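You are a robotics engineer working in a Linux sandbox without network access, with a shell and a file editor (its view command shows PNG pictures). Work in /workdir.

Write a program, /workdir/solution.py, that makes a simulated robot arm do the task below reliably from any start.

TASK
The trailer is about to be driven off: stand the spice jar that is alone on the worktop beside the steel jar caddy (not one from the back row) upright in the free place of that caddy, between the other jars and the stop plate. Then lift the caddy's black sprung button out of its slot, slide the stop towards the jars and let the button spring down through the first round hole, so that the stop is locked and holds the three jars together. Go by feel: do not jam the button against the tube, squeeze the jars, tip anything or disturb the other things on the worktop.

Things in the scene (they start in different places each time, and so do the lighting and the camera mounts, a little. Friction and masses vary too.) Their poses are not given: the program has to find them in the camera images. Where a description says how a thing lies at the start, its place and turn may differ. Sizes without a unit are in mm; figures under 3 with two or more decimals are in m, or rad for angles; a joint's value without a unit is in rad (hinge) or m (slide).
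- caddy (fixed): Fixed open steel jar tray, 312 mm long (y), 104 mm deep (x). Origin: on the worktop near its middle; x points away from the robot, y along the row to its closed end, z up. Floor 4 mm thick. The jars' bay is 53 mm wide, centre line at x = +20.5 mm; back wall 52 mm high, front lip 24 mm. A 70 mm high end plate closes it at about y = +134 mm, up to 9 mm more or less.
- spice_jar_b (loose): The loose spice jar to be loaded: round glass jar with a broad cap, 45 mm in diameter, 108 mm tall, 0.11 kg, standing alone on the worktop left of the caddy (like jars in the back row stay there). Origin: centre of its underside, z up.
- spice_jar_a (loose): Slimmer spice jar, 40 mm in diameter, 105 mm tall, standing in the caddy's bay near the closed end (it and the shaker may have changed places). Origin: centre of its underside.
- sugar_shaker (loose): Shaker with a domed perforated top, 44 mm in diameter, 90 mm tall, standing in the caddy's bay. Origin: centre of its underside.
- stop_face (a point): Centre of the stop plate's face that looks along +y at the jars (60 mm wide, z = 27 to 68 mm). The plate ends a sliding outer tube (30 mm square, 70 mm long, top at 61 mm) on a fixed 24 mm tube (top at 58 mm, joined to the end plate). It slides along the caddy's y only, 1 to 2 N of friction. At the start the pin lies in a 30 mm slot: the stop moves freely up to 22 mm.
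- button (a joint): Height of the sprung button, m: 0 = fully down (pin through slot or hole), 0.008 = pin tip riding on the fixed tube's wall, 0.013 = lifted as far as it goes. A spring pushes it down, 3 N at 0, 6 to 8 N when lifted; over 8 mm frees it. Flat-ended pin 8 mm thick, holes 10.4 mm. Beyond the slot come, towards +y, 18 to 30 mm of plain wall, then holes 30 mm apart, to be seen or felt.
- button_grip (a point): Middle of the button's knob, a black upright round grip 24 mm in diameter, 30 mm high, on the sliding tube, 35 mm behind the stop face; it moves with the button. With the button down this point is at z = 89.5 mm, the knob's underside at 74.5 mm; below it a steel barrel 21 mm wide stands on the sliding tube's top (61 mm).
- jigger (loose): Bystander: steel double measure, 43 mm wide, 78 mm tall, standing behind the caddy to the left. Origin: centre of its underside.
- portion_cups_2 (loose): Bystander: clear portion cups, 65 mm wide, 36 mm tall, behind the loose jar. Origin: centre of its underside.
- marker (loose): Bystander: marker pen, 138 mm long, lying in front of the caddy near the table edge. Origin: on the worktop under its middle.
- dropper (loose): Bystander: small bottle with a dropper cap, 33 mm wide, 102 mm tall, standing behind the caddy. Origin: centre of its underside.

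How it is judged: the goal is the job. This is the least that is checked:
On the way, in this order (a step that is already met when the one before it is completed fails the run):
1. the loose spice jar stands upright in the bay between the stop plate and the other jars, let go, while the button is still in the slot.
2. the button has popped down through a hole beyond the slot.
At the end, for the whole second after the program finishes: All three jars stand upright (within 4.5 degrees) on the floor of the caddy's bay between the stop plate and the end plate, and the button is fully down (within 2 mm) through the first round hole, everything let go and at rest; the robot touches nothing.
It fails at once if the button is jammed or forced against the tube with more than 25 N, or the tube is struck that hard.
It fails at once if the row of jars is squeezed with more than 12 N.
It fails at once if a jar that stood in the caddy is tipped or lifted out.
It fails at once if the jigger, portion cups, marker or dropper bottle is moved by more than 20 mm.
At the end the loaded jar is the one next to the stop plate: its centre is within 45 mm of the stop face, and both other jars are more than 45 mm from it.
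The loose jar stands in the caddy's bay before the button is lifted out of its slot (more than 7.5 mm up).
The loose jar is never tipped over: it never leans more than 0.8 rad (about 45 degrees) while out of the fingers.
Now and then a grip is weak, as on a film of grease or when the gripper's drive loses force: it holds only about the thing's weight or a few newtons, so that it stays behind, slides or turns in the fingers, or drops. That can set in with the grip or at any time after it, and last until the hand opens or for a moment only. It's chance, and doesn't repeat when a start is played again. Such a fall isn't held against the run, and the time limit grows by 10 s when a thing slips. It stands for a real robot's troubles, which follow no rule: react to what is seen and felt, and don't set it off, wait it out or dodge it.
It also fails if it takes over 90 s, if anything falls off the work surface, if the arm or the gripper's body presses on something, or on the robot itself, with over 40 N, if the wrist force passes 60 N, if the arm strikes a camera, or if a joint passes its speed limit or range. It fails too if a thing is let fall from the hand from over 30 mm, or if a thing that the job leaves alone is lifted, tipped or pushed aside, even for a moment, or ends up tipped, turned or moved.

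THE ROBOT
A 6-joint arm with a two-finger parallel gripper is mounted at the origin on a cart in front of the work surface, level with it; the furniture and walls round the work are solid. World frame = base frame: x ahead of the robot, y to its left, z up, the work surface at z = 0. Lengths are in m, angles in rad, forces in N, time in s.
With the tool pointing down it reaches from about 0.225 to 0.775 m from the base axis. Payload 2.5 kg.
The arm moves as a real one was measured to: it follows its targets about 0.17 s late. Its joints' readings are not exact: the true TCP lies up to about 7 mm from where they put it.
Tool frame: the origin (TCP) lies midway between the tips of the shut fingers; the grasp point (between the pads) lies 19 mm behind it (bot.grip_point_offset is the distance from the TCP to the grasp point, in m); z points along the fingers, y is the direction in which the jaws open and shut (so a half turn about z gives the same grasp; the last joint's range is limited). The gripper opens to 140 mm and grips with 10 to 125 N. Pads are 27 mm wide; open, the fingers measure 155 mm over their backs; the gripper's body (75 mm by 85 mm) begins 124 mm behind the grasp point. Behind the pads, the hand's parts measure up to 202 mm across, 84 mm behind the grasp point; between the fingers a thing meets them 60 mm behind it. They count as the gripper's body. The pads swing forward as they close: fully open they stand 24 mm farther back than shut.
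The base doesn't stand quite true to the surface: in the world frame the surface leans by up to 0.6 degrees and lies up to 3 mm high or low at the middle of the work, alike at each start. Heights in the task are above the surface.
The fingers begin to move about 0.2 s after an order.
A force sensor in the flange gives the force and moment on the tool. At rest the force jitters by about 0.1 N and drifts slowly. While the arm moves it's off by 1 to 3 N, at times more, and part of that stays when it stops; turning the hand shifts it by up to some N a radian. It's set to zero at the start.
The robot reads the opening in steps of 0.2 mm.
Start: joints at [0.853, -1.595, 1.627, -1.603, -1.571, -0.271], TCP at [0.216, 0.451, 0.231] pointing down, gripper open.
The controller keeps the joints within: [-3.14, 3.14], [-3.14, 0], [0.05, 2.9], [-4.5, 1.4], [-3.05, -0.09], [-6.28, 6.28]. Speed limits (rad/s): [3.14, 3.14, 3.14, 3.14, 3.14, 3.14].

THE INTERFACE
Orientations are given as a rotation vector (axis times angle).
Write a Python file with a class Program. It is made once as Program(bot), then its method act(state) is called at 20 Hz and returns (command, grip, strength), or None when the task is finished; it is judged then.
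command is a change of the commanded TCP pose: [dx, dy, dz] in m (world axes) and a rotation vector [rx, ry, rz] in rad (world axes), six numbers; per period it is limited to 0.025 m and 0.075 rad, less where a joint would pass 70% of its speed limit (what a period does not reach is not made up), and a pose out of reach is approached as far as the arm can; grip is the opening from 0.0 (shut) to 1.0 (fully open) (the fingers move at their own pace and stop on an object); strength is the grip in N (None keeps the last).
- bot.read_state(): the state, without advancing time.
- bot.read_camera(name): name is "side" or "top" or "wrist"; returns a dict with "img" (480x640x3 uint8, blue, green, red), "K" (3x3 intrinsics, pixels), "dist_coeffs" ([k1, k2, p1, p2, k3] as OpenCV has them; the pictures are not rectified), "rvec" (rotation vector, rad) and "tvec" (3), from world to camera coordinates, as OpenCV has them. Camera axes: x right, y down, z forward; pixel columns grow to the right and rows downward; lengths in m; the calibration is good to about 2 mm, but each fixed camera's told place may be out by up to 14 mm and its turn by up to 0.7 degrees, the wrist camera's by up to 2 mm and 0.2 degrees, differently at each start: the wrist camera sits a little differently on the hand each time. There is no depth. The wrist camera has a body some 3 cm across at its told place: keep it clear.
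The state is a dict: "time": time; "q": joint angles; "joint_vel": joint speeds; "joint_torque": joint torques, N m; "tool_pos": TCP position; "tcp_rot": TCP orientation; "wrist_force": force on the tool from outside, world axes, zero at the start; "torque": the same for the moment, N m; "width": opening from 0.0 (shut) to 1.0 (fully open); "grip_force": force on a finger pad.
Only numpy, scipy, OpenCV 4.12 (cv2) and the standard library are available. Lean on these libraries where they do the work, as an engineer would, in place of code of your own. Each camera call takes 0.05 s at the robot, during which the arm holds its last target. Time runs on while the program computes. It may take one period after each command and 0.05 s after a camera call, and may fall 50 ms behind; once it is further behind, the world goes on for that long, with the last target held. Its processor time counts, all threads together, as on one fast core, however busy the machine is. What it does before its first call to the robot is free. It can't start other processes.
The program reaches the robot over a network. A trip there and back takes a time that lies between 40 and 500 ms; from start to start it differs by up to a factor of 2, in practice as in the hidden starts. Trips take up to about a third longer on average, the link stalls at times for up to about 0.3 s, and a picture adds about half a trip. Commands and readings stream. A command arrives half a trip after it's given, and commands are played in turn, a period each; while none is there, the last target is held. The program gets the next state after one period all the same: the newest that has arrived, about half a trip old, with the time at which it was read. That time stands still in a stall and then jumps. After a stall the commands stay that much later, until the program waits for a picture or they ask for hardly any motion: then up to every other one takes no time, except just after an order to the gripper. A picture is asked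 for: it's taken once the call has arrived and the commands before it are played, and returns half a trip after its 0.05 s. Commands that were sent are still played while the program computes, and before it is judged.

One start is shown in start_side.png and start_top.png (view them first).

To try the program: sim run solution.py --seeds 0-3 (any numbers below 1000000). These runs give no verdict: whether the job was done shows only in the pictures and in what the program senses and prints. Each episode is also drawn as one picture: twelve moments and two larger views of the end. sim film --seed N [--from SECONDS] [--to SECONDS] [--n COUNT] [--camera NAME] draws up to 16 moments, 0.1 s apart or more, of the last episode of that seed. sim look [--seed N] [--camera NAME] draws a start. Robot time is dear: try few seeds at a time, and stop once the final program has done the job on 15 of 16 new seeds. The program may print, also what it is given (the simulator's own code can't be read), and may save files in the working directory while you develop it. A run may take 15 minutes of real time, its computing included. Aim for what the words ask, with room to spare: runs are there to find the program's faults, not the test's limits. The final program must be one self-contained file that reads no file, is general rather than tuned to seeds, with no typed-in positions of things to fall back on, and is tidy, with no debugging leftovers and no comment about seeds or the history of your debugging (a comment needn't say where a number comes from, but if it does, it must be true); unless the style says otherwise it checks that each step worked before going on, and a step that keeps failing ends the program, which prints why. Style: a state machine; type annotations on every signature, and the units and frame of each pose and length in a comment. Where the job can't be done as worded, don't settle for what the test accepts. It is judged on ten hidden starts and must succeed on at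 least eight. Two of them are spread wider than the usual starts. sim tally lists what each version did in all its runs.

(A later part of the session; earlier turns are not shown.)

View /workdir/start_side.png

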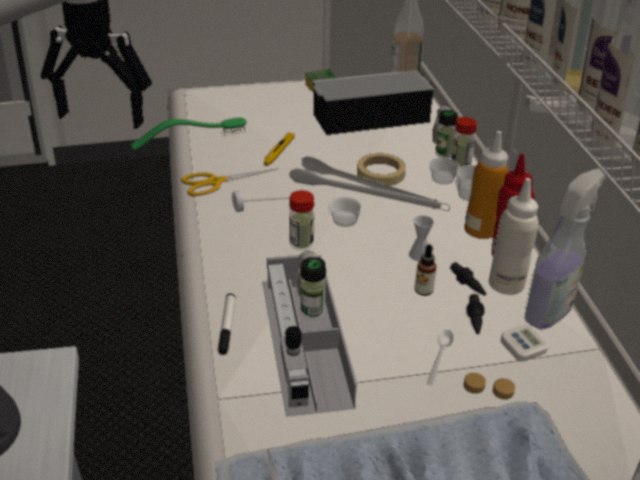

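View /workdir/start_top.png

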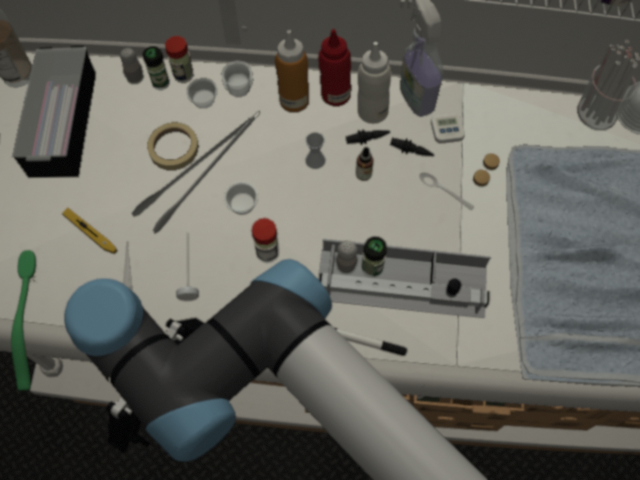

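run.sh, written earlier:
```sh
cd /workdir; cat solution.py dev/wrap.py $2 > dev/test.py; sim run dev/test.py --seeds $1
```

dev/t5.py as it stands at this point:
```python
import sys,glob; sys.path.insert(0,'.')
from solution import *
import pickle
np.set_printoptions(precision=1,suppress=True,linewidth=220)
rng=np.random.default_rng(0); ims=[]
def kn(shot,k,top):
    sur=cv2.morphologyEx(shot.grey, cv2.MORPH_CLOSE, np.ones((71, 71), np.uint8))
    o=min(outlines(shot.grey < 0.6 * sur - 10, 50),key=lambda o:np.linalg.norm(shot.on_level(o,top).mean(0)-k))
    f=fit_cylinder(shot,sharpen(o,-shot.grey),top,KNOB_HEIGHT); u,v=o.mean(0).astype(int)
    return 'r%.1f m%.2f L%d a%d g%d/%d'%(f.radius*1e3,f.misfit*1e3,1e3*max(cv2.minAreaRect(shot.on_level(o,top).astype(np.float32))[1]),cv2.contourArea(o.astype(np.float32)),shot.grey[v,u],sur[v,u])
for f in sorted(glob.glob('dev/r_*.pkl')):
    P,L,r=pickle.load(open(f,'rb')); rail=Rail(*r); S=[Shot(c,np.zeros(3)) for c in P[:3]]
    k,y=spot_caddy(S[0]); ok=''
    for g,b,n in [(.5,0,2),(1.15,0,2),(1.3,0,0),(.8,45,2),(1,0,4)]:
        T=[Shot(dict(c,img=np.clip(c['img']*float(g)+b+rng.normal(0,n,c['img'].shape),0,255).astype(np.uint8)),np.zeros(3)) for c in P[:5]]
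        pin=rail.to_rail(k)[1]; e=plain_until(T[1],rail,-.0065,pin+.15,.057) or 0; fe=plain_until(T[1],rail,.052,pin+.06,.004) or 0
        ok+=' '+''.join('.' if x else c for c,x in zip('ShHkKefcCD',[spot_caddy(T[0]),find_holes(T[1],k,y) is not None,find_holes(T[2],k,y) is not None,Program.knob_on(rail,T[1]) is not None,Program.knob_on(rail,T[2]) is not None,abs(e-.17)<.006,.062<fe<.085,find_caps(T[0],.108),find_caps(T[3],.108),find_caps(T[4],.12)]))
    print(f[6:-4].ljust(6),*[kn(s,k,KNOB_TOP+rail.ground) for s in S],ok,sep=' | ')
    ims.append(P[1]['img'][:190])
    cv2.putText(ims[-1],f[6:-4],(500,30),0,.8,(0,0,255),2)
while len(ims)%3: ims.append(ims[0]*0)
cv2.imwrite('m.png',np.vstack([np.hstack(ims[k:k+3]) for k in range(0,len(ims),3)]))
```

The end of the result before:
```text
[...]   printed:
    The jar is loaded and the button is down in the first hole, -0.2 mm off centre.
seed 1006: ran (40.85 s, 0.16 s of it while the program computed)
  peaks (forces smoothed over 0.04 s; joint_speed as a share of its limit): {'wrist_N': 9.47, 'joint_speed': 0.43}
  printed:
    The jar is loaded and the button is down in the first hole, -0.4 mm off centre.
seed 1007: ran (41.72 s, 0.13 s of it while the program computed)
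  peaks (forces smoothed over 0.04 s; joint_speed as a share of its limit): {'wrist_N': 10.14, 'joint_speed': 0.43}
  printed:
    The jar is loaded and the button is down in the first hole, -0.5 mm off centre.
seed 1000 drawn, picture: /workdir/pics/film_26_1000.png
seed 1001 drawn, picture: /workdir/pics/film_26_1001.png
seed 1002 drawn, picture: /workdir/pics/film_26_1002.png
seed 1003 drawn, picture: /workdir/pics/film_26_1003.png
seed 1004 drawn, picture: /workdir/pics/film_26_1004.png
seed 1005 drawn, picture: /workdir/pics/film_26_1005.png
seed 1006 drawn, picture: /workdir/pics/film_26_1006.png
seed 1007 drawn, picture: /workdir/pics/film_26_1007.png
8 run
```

```bash
cd /workdir; sim run solution.py --seeds 1008-1015 | grep -v drawn; python3 -c "
import cv2,glob,numpy as np
I=[cv2.imread(glob.glob(f'pics/film_*_{s}.png')[0]) for s in range(1000,1016)]
for o,x in (('m.png',slice(200,600)),('m2.png',slice(680,1150))):
  T=[i[675:1075,x] for i in I]; cv2.imwrite(o,np.vstack([np.hstack(T[k:k+4]) for k in range(0,16,4)]))"; sim tally
```

View /workdir/m.png

View /workdir/m2.png

```text
seed 1008: ran (42.58 s, 0.17 s of it while the program computed)
  peaks (forces smoothed over 0.04 s; joint_speed as a share of its limit): {'wrist_N': 9.09, 'joint_speed': 0.43}
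  printed:
    The jar is loaded and the button is down in the first hole, -0.3 mm off centre.
seed 1009: ran (43.63 s, 0.14 s of it while the program computed)
  peaks (forces smoothed over 0.04 s; joint_speed as a share of its limit): {'wrist_N': 10.89, 'joint_speed': 0.43}
  printed:
    The jar is loaded and the button is down in the first hole, -0.4 mm off centre.
seed 1010: ran (39.52 s, 0.09 s of it while the program computed)
  peaks (forces smoothed over 0.04 s; joint_speed as a share of its limit): {'wrist_N': 9.89, 'joint_speed': 0.43}
  printed:
    The jar is loaded and the button is down in the first hole, -0.2 mm off centre.
seed 1011: ran (43.85 s, 0.07 s of it while the program computed)
  peaks (forces smoothed over 0.04 s; joint_speed as a share of its limit): {'wrist_N': 11.81, 'joint_speed': 0.43}
  printed:
    The jar is loaded and the button is down in the first hole, -0.4 mm off centre.
seed 1012: ran (39.97 s, 0.24 s of it while the program computed)
  peaks (forces smoothed over 0.04 s; joint_speed as a share of its limit): {'wrist_N': 12.8, 'joint_speed': 0.43}
  printed:
    The jar is loaded and the button is down in the first hole, -0.3 mm off centre.
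seed 1013: ran (52.35 s, 0.14 s of it while the program computed)
  peaks (forces smoothed over 0.04 s; joint_speed as a share of its limit): {'wrist_N': 8.95, 'joint_speed': 0.43}
  printed:
    PICK_JAR: the jar is not held firmly; trying again
    The jar is loaded and the button is down in the first hole, -0.4 mm off centre.
seed 1014: stopped at 100.01 s: out of time (100.01 s, 0.12 s of it while the program computed)
  peaks (forces smoothed over 0.04 s; joint_speed as a share of its limit): {'wrist_N': 10.16, 'joint_speed': 0.43}
  printed:
    PICK_JAR: the jar is not held firmly; trying again
seed 1015: ran (43.86 s, 0.08 s of it while the program computed)
  peaks (forces smoothed over 0.04 s; joint_speed as a share of its limit): {'wrist_N': 9.87, 'joint_speed': 0.43}
  printed:
    The jar is loaded and the button is down in the first hole, -0.4 mm off centre.
8 run
version 1, dev/p0.py: 1 runs, on seeds 1; peak wrist force 0 N, highest fall 0 mm, largest shift of a thing to be left alone 0 mm
version 2, dev/p1.py: 2 runs, on seeds 1-2; peak wrist force 1 N, highest fall 0 mm, largest shift of a thing to be left alone 0 mm
version 3, dev/test.py: 1 runs, on seeds 2; peak wrist force 20 N, highest fall 0 mm, largest shift of a thing to be left alone 0 mm
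version 4, dev/test.py: 4 runs, on seeds 3-6; peak wrist force 16 N, highest fall 0 mm, largest shift of a thing to be left alone 0 mm
version 5, dev/test.py: 1 runs, on seeds 1; peak wrist force 11 N, highest fall 0 mm, largest shift of a thing to be left alone 0 mm
version 6, dev/test.py: 8 runs, on seeds 10-17; peak wrist force 11 N, highest fall 0 mm, largest shift of a thing to be left alone 0 mm
version 7, dev/test.py: 1 runs, on seeds 3; peak wrist force 15 N, highest fall 0 mm, largest shift of a thing to be left alone 0 mm
version 8, solution.py as it stands: 16 runs, on seeds 1000-1015; peak wrist force 13 N, highest fall 0 mm, largest shift of a thing to be left alone 0 mm
```

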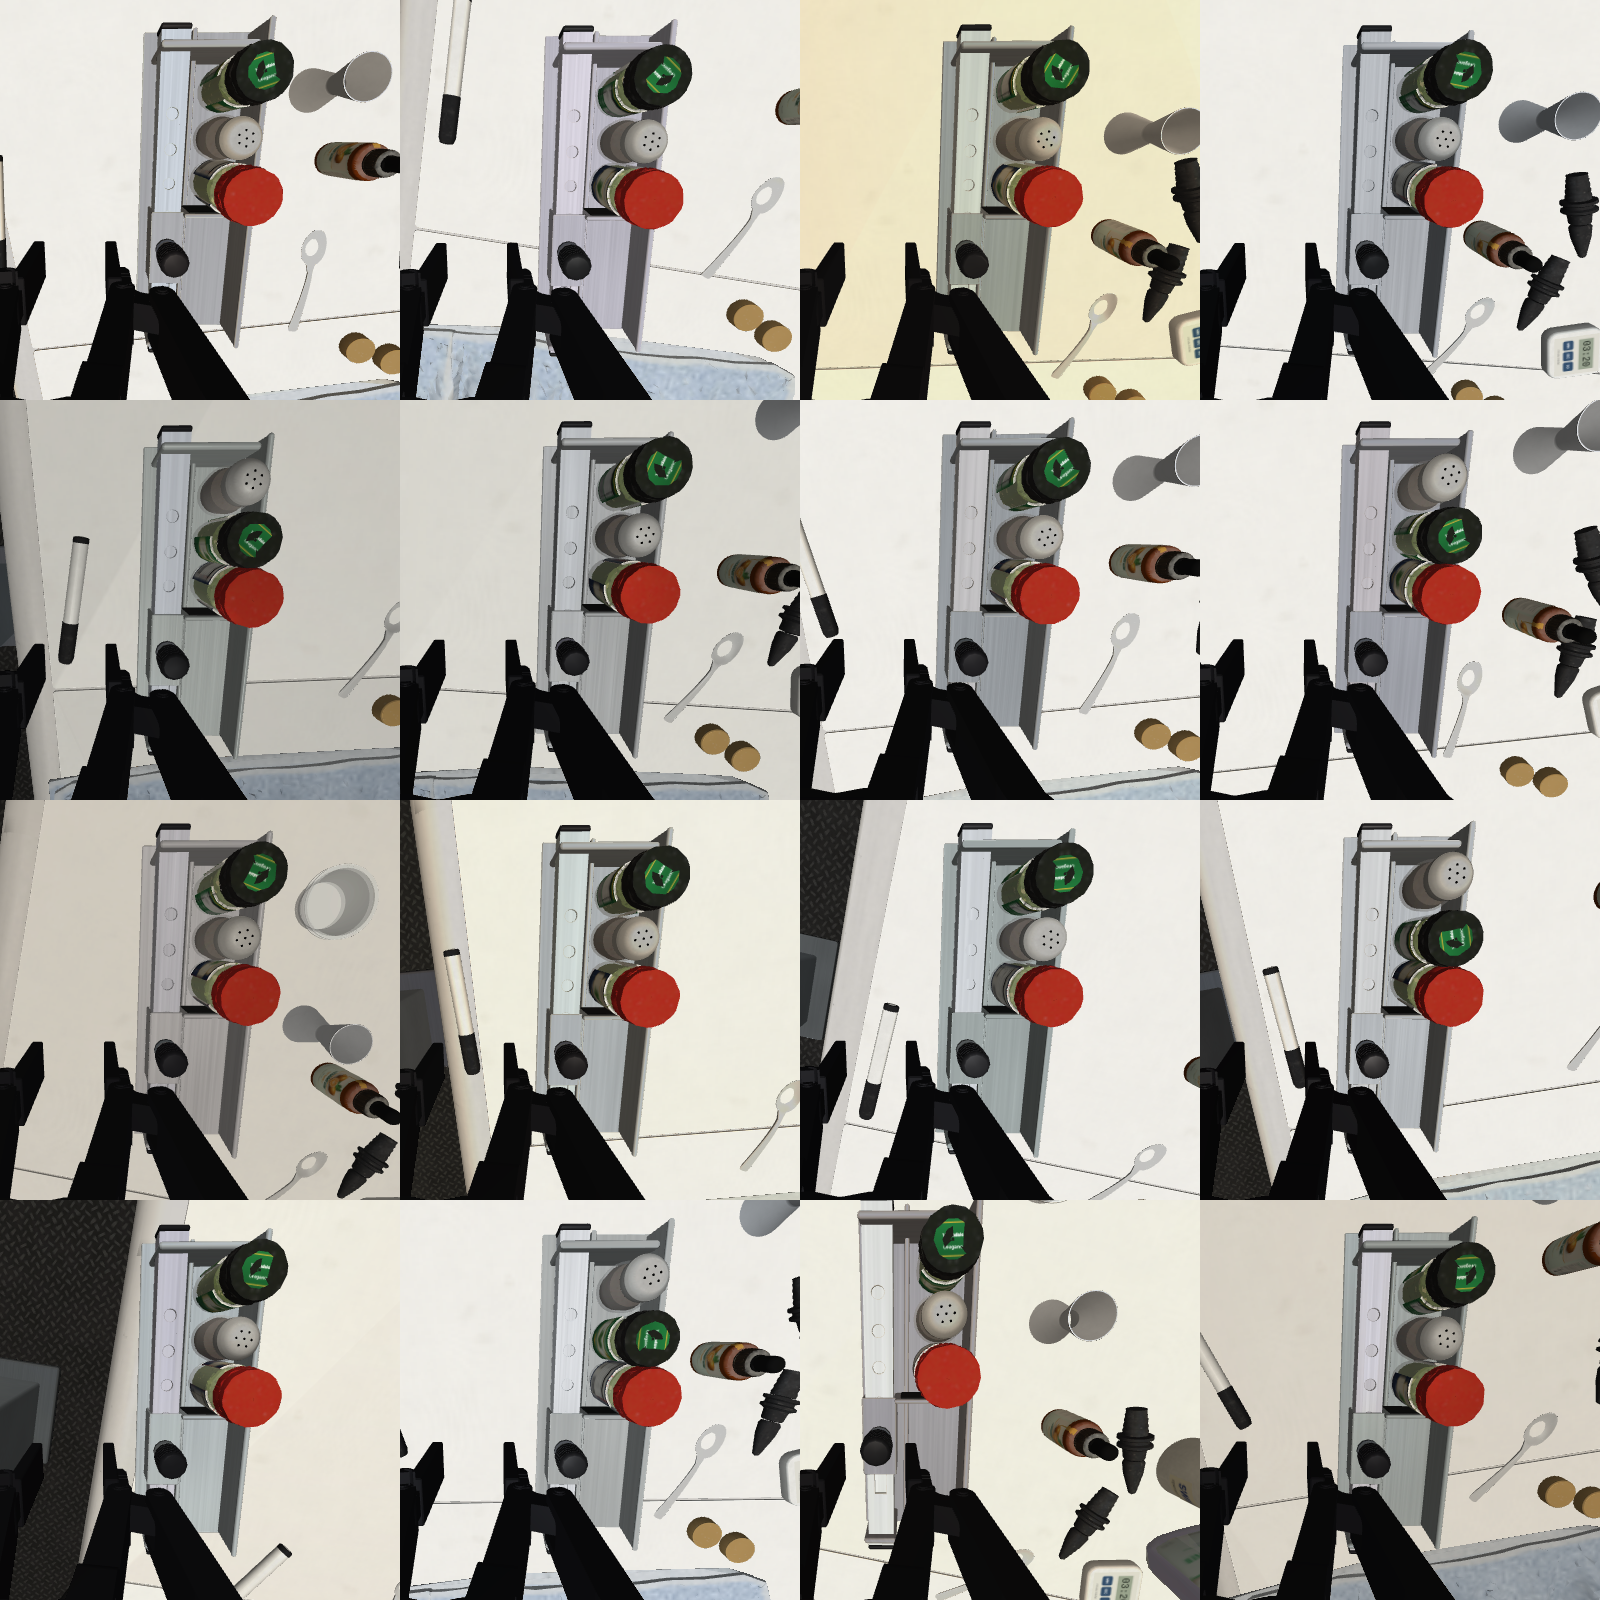

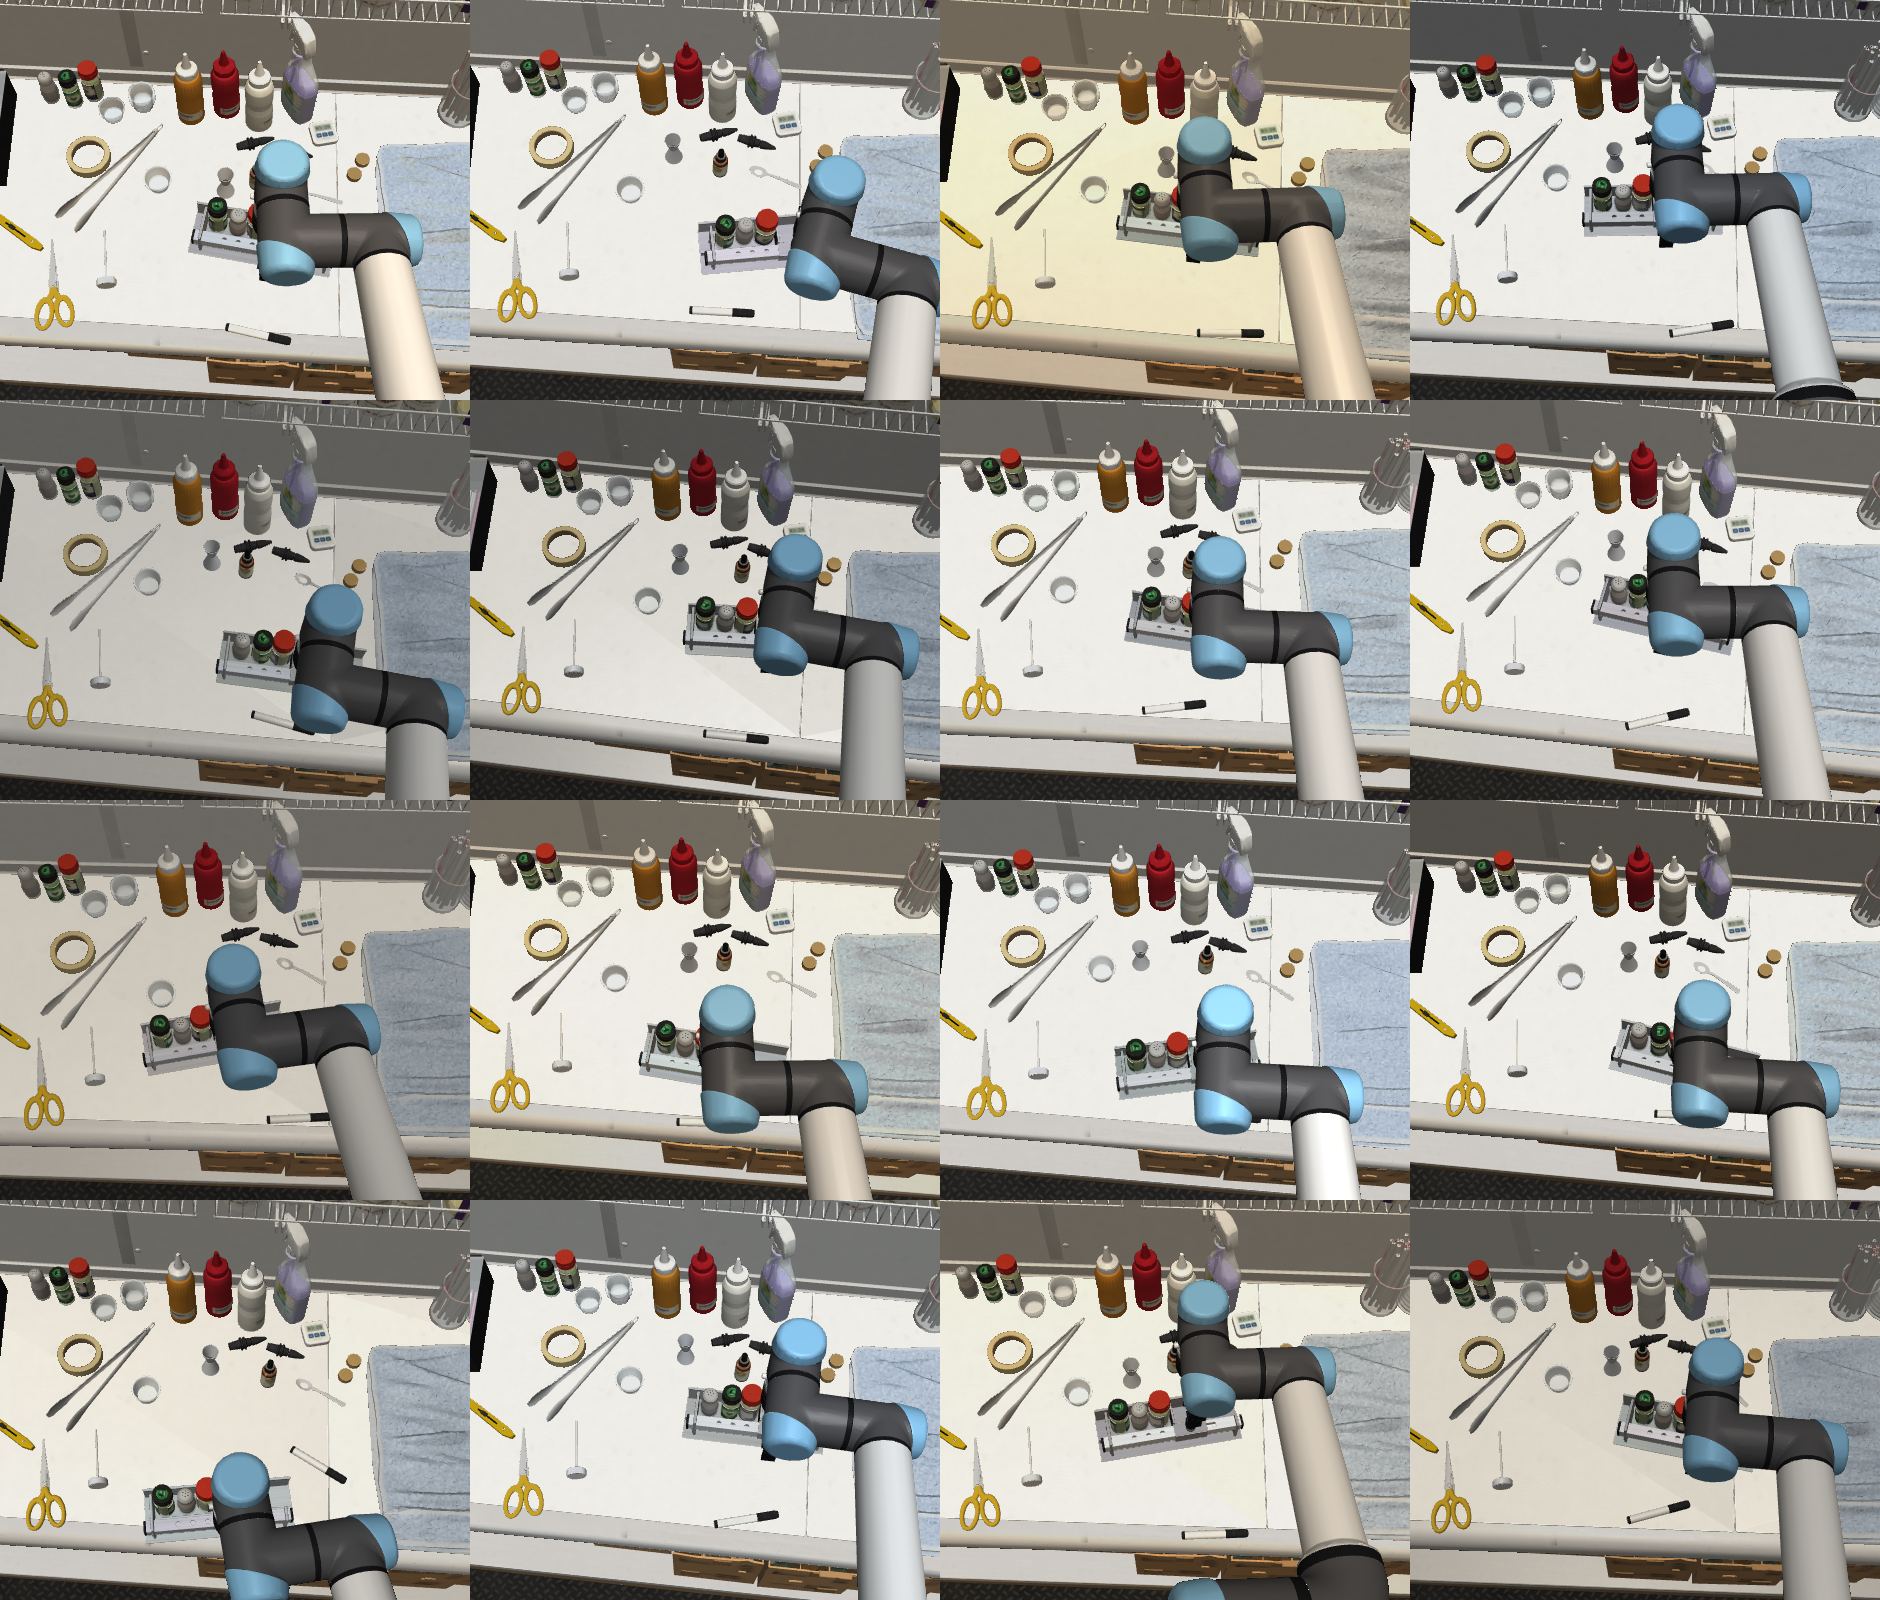

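```bash
cd /workdir; cp pics/film_*_1014.png m.png; sim film --seed 1014 --from 20 --to 100 --n 16 --camera wrist | tee dev/o.txt; cp $(grep -o '/workdir/pics/[^ ]*png' dev/o.txt) m2.png
```

View /workdir/m.png

View /workdir/m2.png

```text
picture: /workdir/pics/part_0_1014.png
```

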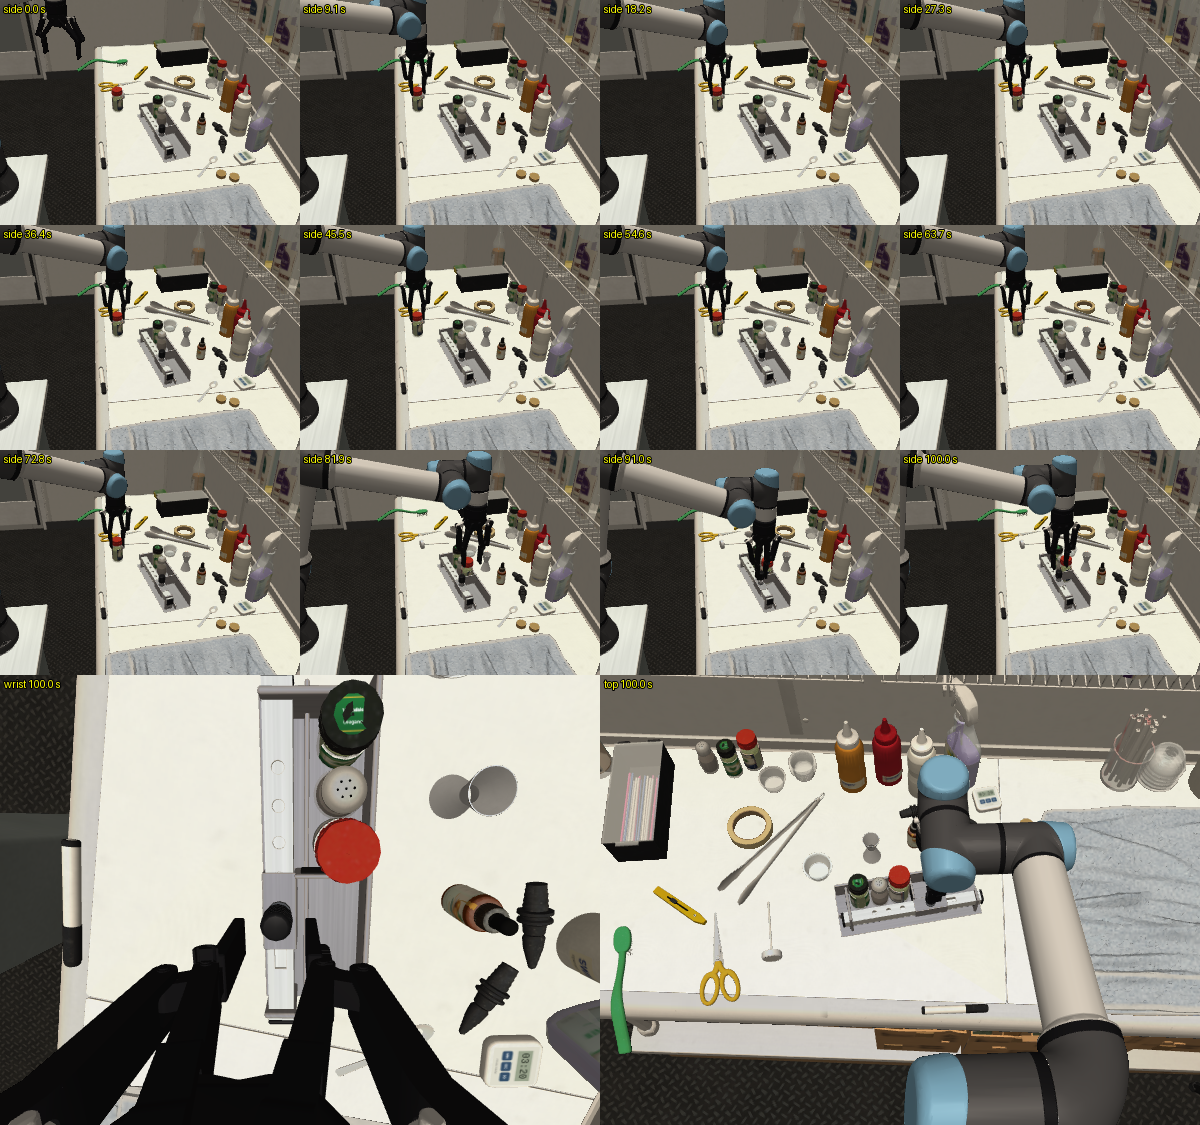

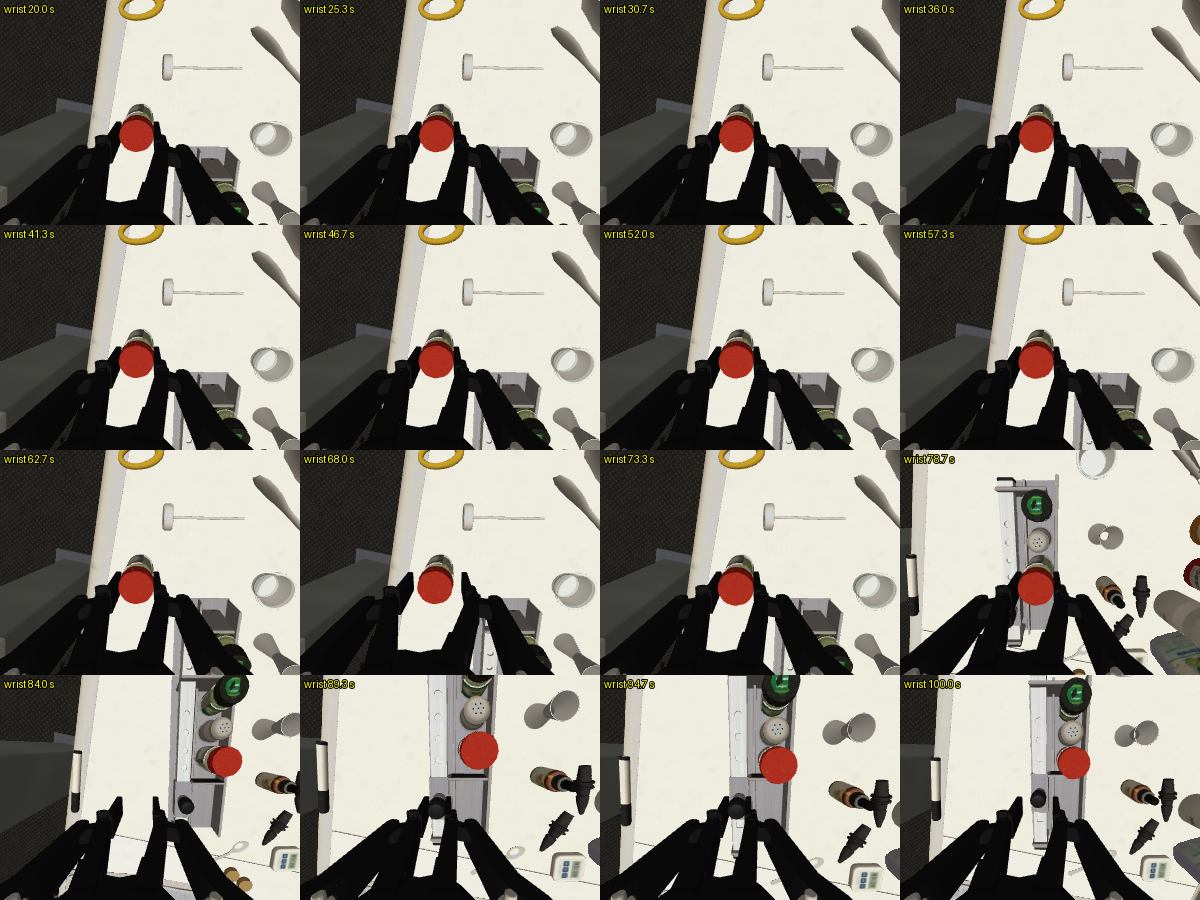

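```bash
cd /workdir; python3 - <<'E'
import pickle,glob,numpy as np
o=[]
for f in glob.glob('dev/r_*.pkl'):
    P,L,_=pickle.load(open(f,'rb')); st=next(l for l in L if l[0]['time']==P[4]['t'])[0]; tg=[l for l in L if l[0]['time']<P[4]['t']][-1][1]
    o.append(round((st['tool_pos'][2]-tg[2])*1e3,2))
print('reading minus target after the trial lift, mm:',*sorted(o))
E
cat dev/ed.py - > dev/e6.py <<'E'
between("    def feel(","    def rise(",'''    def settle(self) -> Steps:
        """Hold the target until the arm has come to rest."""
        for _ in range(10):
            before = self.position()
            yield from self.wait(0.1)
            if np.linalg.norm(self.position() - before) < 0.00006:
                return

    def feel(self, shift: Array, lead: float, guard: Callable[[], bool]) -> Steps:
        """Creep by shift (world axes, m) with the target at most lead (m) ahead of the arm.

        Returns True if the guard or a lack of progress stopped it; the lead is then taken back.
        """
        yield from self.settle()  # the lead is counted from the place of rest
        length = float(np.linalg.norm(shift))
        direction = shift / max(length, 1e-9)
        start, sent = self.position(), 0.0
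        mark, mark_time = 0.0, self.state["time"]  # the last clear progress, m and s
        while True:
            done = float((self.position() - start) @ direction)
            if done > mark + lead / 2:
                mark, mark_time = done, self.state["time"]
            if guard() or self.state["time"] - mark_time > 2.0:
                yield self.advance((done - sent) * direction)
                return True
            if length - sent < 1e-6 and length - done < lead / 2:
                yield from self.settle()
                return guard()
            step = np.clip(min(done + lead, length) - sent, 0.0, FEEL_SPEED * PERIOD)
            sent += step
            yield self.advance(step * direction)

''')
save()
E
python3 dev/e6.py; bash dev/run.sh 1014 dev/f1.py
```

```text
reading minus target after the trial lift, mm: -0.91 -0.91 -0.87 -0.85 -0.81 -0.8 -0.79 -0.75 -0.74 -0.73 -0.65 -0.6 -0.59 -0.57
seed 1014: ran (66.15 s, 0.33 s of it while the program computed)
  peaks (forces smoothed over 0.04 s; joint_speed as a share of its limit): {'wrist_N': 9.2, 'joint_speed': 0.43}
  printed:
    PICK_JAR: the jar is not held firmly; trying again
    SLIDE_STOP: the stop resists or the knob has slipped; trying again
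    The jar is loaded and the button is down in the first hole, -1.1 mm off centre.
    SURVEY 0.0 | MEASURE_CADDY 1.7 | LOCATE_JAR 6.2 | PICK_JAR 8.5 | LOCATE_JAR 18.2 | PICK_JAR 19.9 | CARRY_JAR 24.0 | PLACE_JAR 26.5 | RELEASE_JAR 31.5 | LOCATE_JAR 32.0 | CHECK_BUTTON 33.7 | LIFT_BUTTON 35.3 | SLIDE_STOP 40.7 | RELEASE_BUTTON 43.9 | CHECK_BUTTON 44.9 | LIFT_BUTTON 46.1 | SLIDE_STOP 50.8 | SEAT_BUTTON 54.6 | RELEASE_BUTTON 62.1 | CHECK_BUTTON 63.1 | DONE 64.3   log 29323
seed 1014 drawn, picture: /workdir/pics/film_35_1014.png
1 run
```

```bash
cd /workdir; sim run solution.py --seeds 2000-2007 | grep -v -E "drawn|printed:"
```

```text
seed 2000: ran (47.62 s, 0.1 s of it while the program computed)
  peaks (forces smoothed over 0.04 s; joint_speed as a share of its limit): {'wrist_N': 7.18, 'joint_speed': 0.43}
    The jar is loaded and the button is down in the first hole, -0.4 mm off centre.
seed 2001: ran (40.88 s, 0.18 s of it while the program computed)
  peaks (forces smoothed over 0.04 s; joint_speed as a share of its limit): {'wrist_N': 8.58, 'joint_speed': 0.43}
    The jar is loaded and the button is down in the first hole, -0.3 mm off centre.
seed 2002: ran (47.43 s, 0.1 s of it while the program computed)
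  peaks (forces smoothed over 0.04 s; joint_speed as a share of its limit): {'wrist_N': 7.17, 'joint_speed': 0.43}
    The jar is loaded and the button is down in the first hole, -0.4 mm off centre.
seed 2003: ran (38.33 s, 0.08 s of it while the program computed)
  peaks (forces smoothed over 0.04 s; joint_speed as a share of its limit): {'wrist_N': 8.75, 'joint_speed': 0.43}
    The jar is loaded and the button is down in the first hole, -0.3 mm off centre.
seed 2004: ran (44.5 s, 0.23 s of it while the program computed)
  peaks (forces smoothed over 0.04 s; joint_speed as a share of its limit): {'wrist_N': 7.85, 'joint_speed': 0.43}
    The jar is loaded and the button is down in the first hole, -0.4 mm off centre.
seed 2005: ran (40.24 s, 0.07 s of it while the program computed)
  peaks (forces smoothed over 0.04 s; joint_speed as a share of its limit): {'wrist_N': 7.91, 'joint_speed': 0.43}
    The jar is loaded and the button is down in the first hole, -0.2 mm off centre.
seed 2006: ran (42.88 s, 0.17 s of it while the program computed)
  peaks (forces smoothed over 0.04 s; joint_speed as a share of its limit): {'wrist_N': 7.44, 'joint_speed': 0.43}
    The jar is loaded and the button is down in the first hole, -0.3 mm off centre.
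seed 2007: ran (41.53 s, 0.15 s of it while the program computed)
  peaks (forces smoothed over 0.04 s; joint_speed as a share of its limit): {'wrist_N': 7.23, 'joint_speed': 0.43}
    The jar is loaded and the button is down in the first hole, -0.2 mm off centre.
8 run
```

```bash
cd /workdir; sim run solution.py --seeds 2008-2015 | grep -v -E "drawn|printed:"; python3 -c "
import cv2,glob,numpy as np
T=[cv2.imread(glob.glob(f'pics/film_*_{s}.png')[0])[675:1075,200:600] for s in range(2000,2016)]
cv2.imwrite('m.png',np.vstack([np.hstack(T[k:k+4]) for k in range(0,16,4)]))"; sim tally | tail -3; grep -n -i -E "dbg|seed|pickle|open\(['\"]" solution.py
```

View /workdir/m.png

```text
seed 2008: ran (46.67 s, 0.13 s of it while the program computed)
  peaks (forces smoothed over 0.04 s; joint_speed as a share of its limit): {'wrist_N': 7.2, 'joint_speed': 0.43}
    The jar is loaded and the button is down in the first hole, -0.5 mm off centre.
seed 2009: ran (46.65 s, 0.28 s of it while the program computed)
  peaks (forces smoothed over 0.04 s; joint_speed as a share of its limit): {'wrist_N': 7.61, 'joint_speed': 0.43}
    The jar is loaded and the button is down in the first hole, -0.4 mm off centre.
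seed 2010: ran (43.83 s, 0.17 s of it while the program computed)
  peaks (forces smoothed over 0.04 s; joint_speed as a share of its limit): {'wrist_N': 7.14, 'joint_speed': 0.43}
    The jar is loaded and the button is down in the first hole, -0.4 mm off centre.
seed 2011: ran (47.72 s, 0.18 s of it while the program computed)
  peaks (forces smoothed over 0.04 s; joint_speed as a share of its limit): {'wrist_N': 7.2, 'joint_speed': 0.43}
    The jar is loaded and the button is down in the first hole, -0.4 mm off centre.
seed 2012: ran (41.79 s, 0.07 s of it while the program computed)
  peaks (forces smoothed over 0.04 s; joint_speed as a share of its limit): {'wrist_N': 8.25, 'joint_speed': 0.43}
    The jar is loaded and the button is down in the first hole, -0.3 mm off centre.
seed 2013: ran (62.92 s, 0.16 s of it while the program computed)
  peaks (forces smoothed over 0.04 s; joint_speed as a share of its limit): {'wrist_N': 7.83, 'joint_speed': 0.43}
    PICK_JAR: the jar is not held firmly; trying again
    PICK_JAR: the jar is not held firmly; trying again
    The jar is loaded and the button is down in the first hole, -0.2 mm off centre.
seed 2014: ran (44.38 s, 0.09 s of it while the program computed)
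  peaks (forces smoothed over 0.04 s; joint_speed as a share of its limit): {'wrist_N': 7.19, 'joint_speed': 0.43}
    The jar is loaded and the button is down in the first hole, -0.4 mm off centre.
seed 2015: ran (41.08 s, 0.17 s of it while the program computed)
  peaks (forces smoothed over 0.04 s; joint_speed as a share of its limit): {'wrist_N': 8.74, 'joint_speed': 0.43}
    The jar is loaded and the button is down in the first hole, -0.1 mm off centre.
8 run
version 8, solution.py: 16 runs, on seeds 1000-1015; peak wrist force 13 N, highest fall 0 mm, largest shift of a thing to be left alone 0 mm
version 9, dev/test.py: 1 runs, on seeds 1014; peak wrist force 9 N, highest fall 0 mm, largest shift of a thing to be left alone 0 mm
version 10, solution.py as it stands: 16 runs, on seeds 2000-2015; peak wrist force 9 N, highest fall 0 mm, largest shift of a thing to be left alone 0 mm
```

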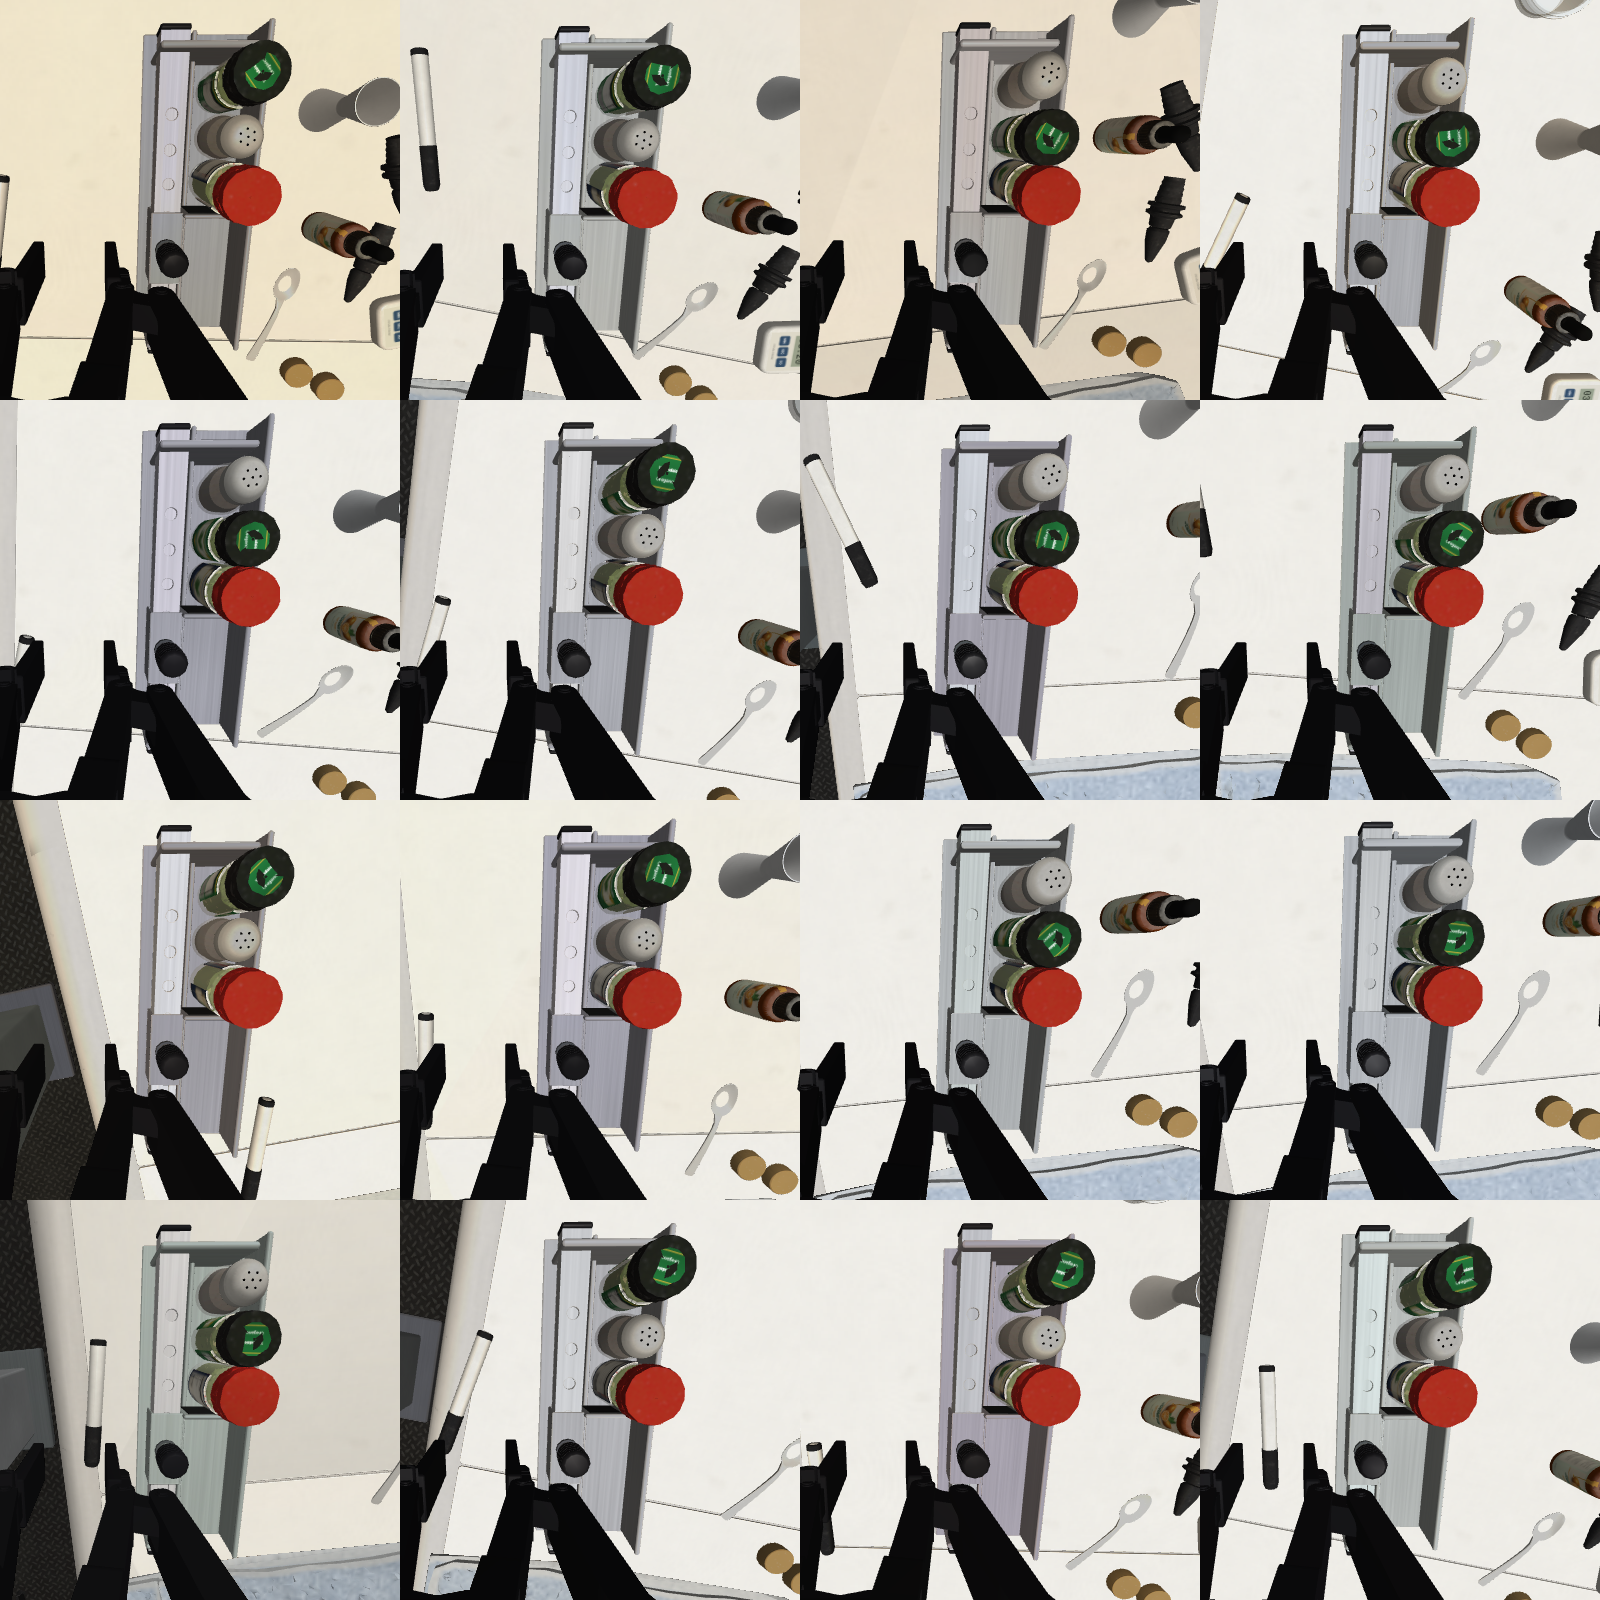

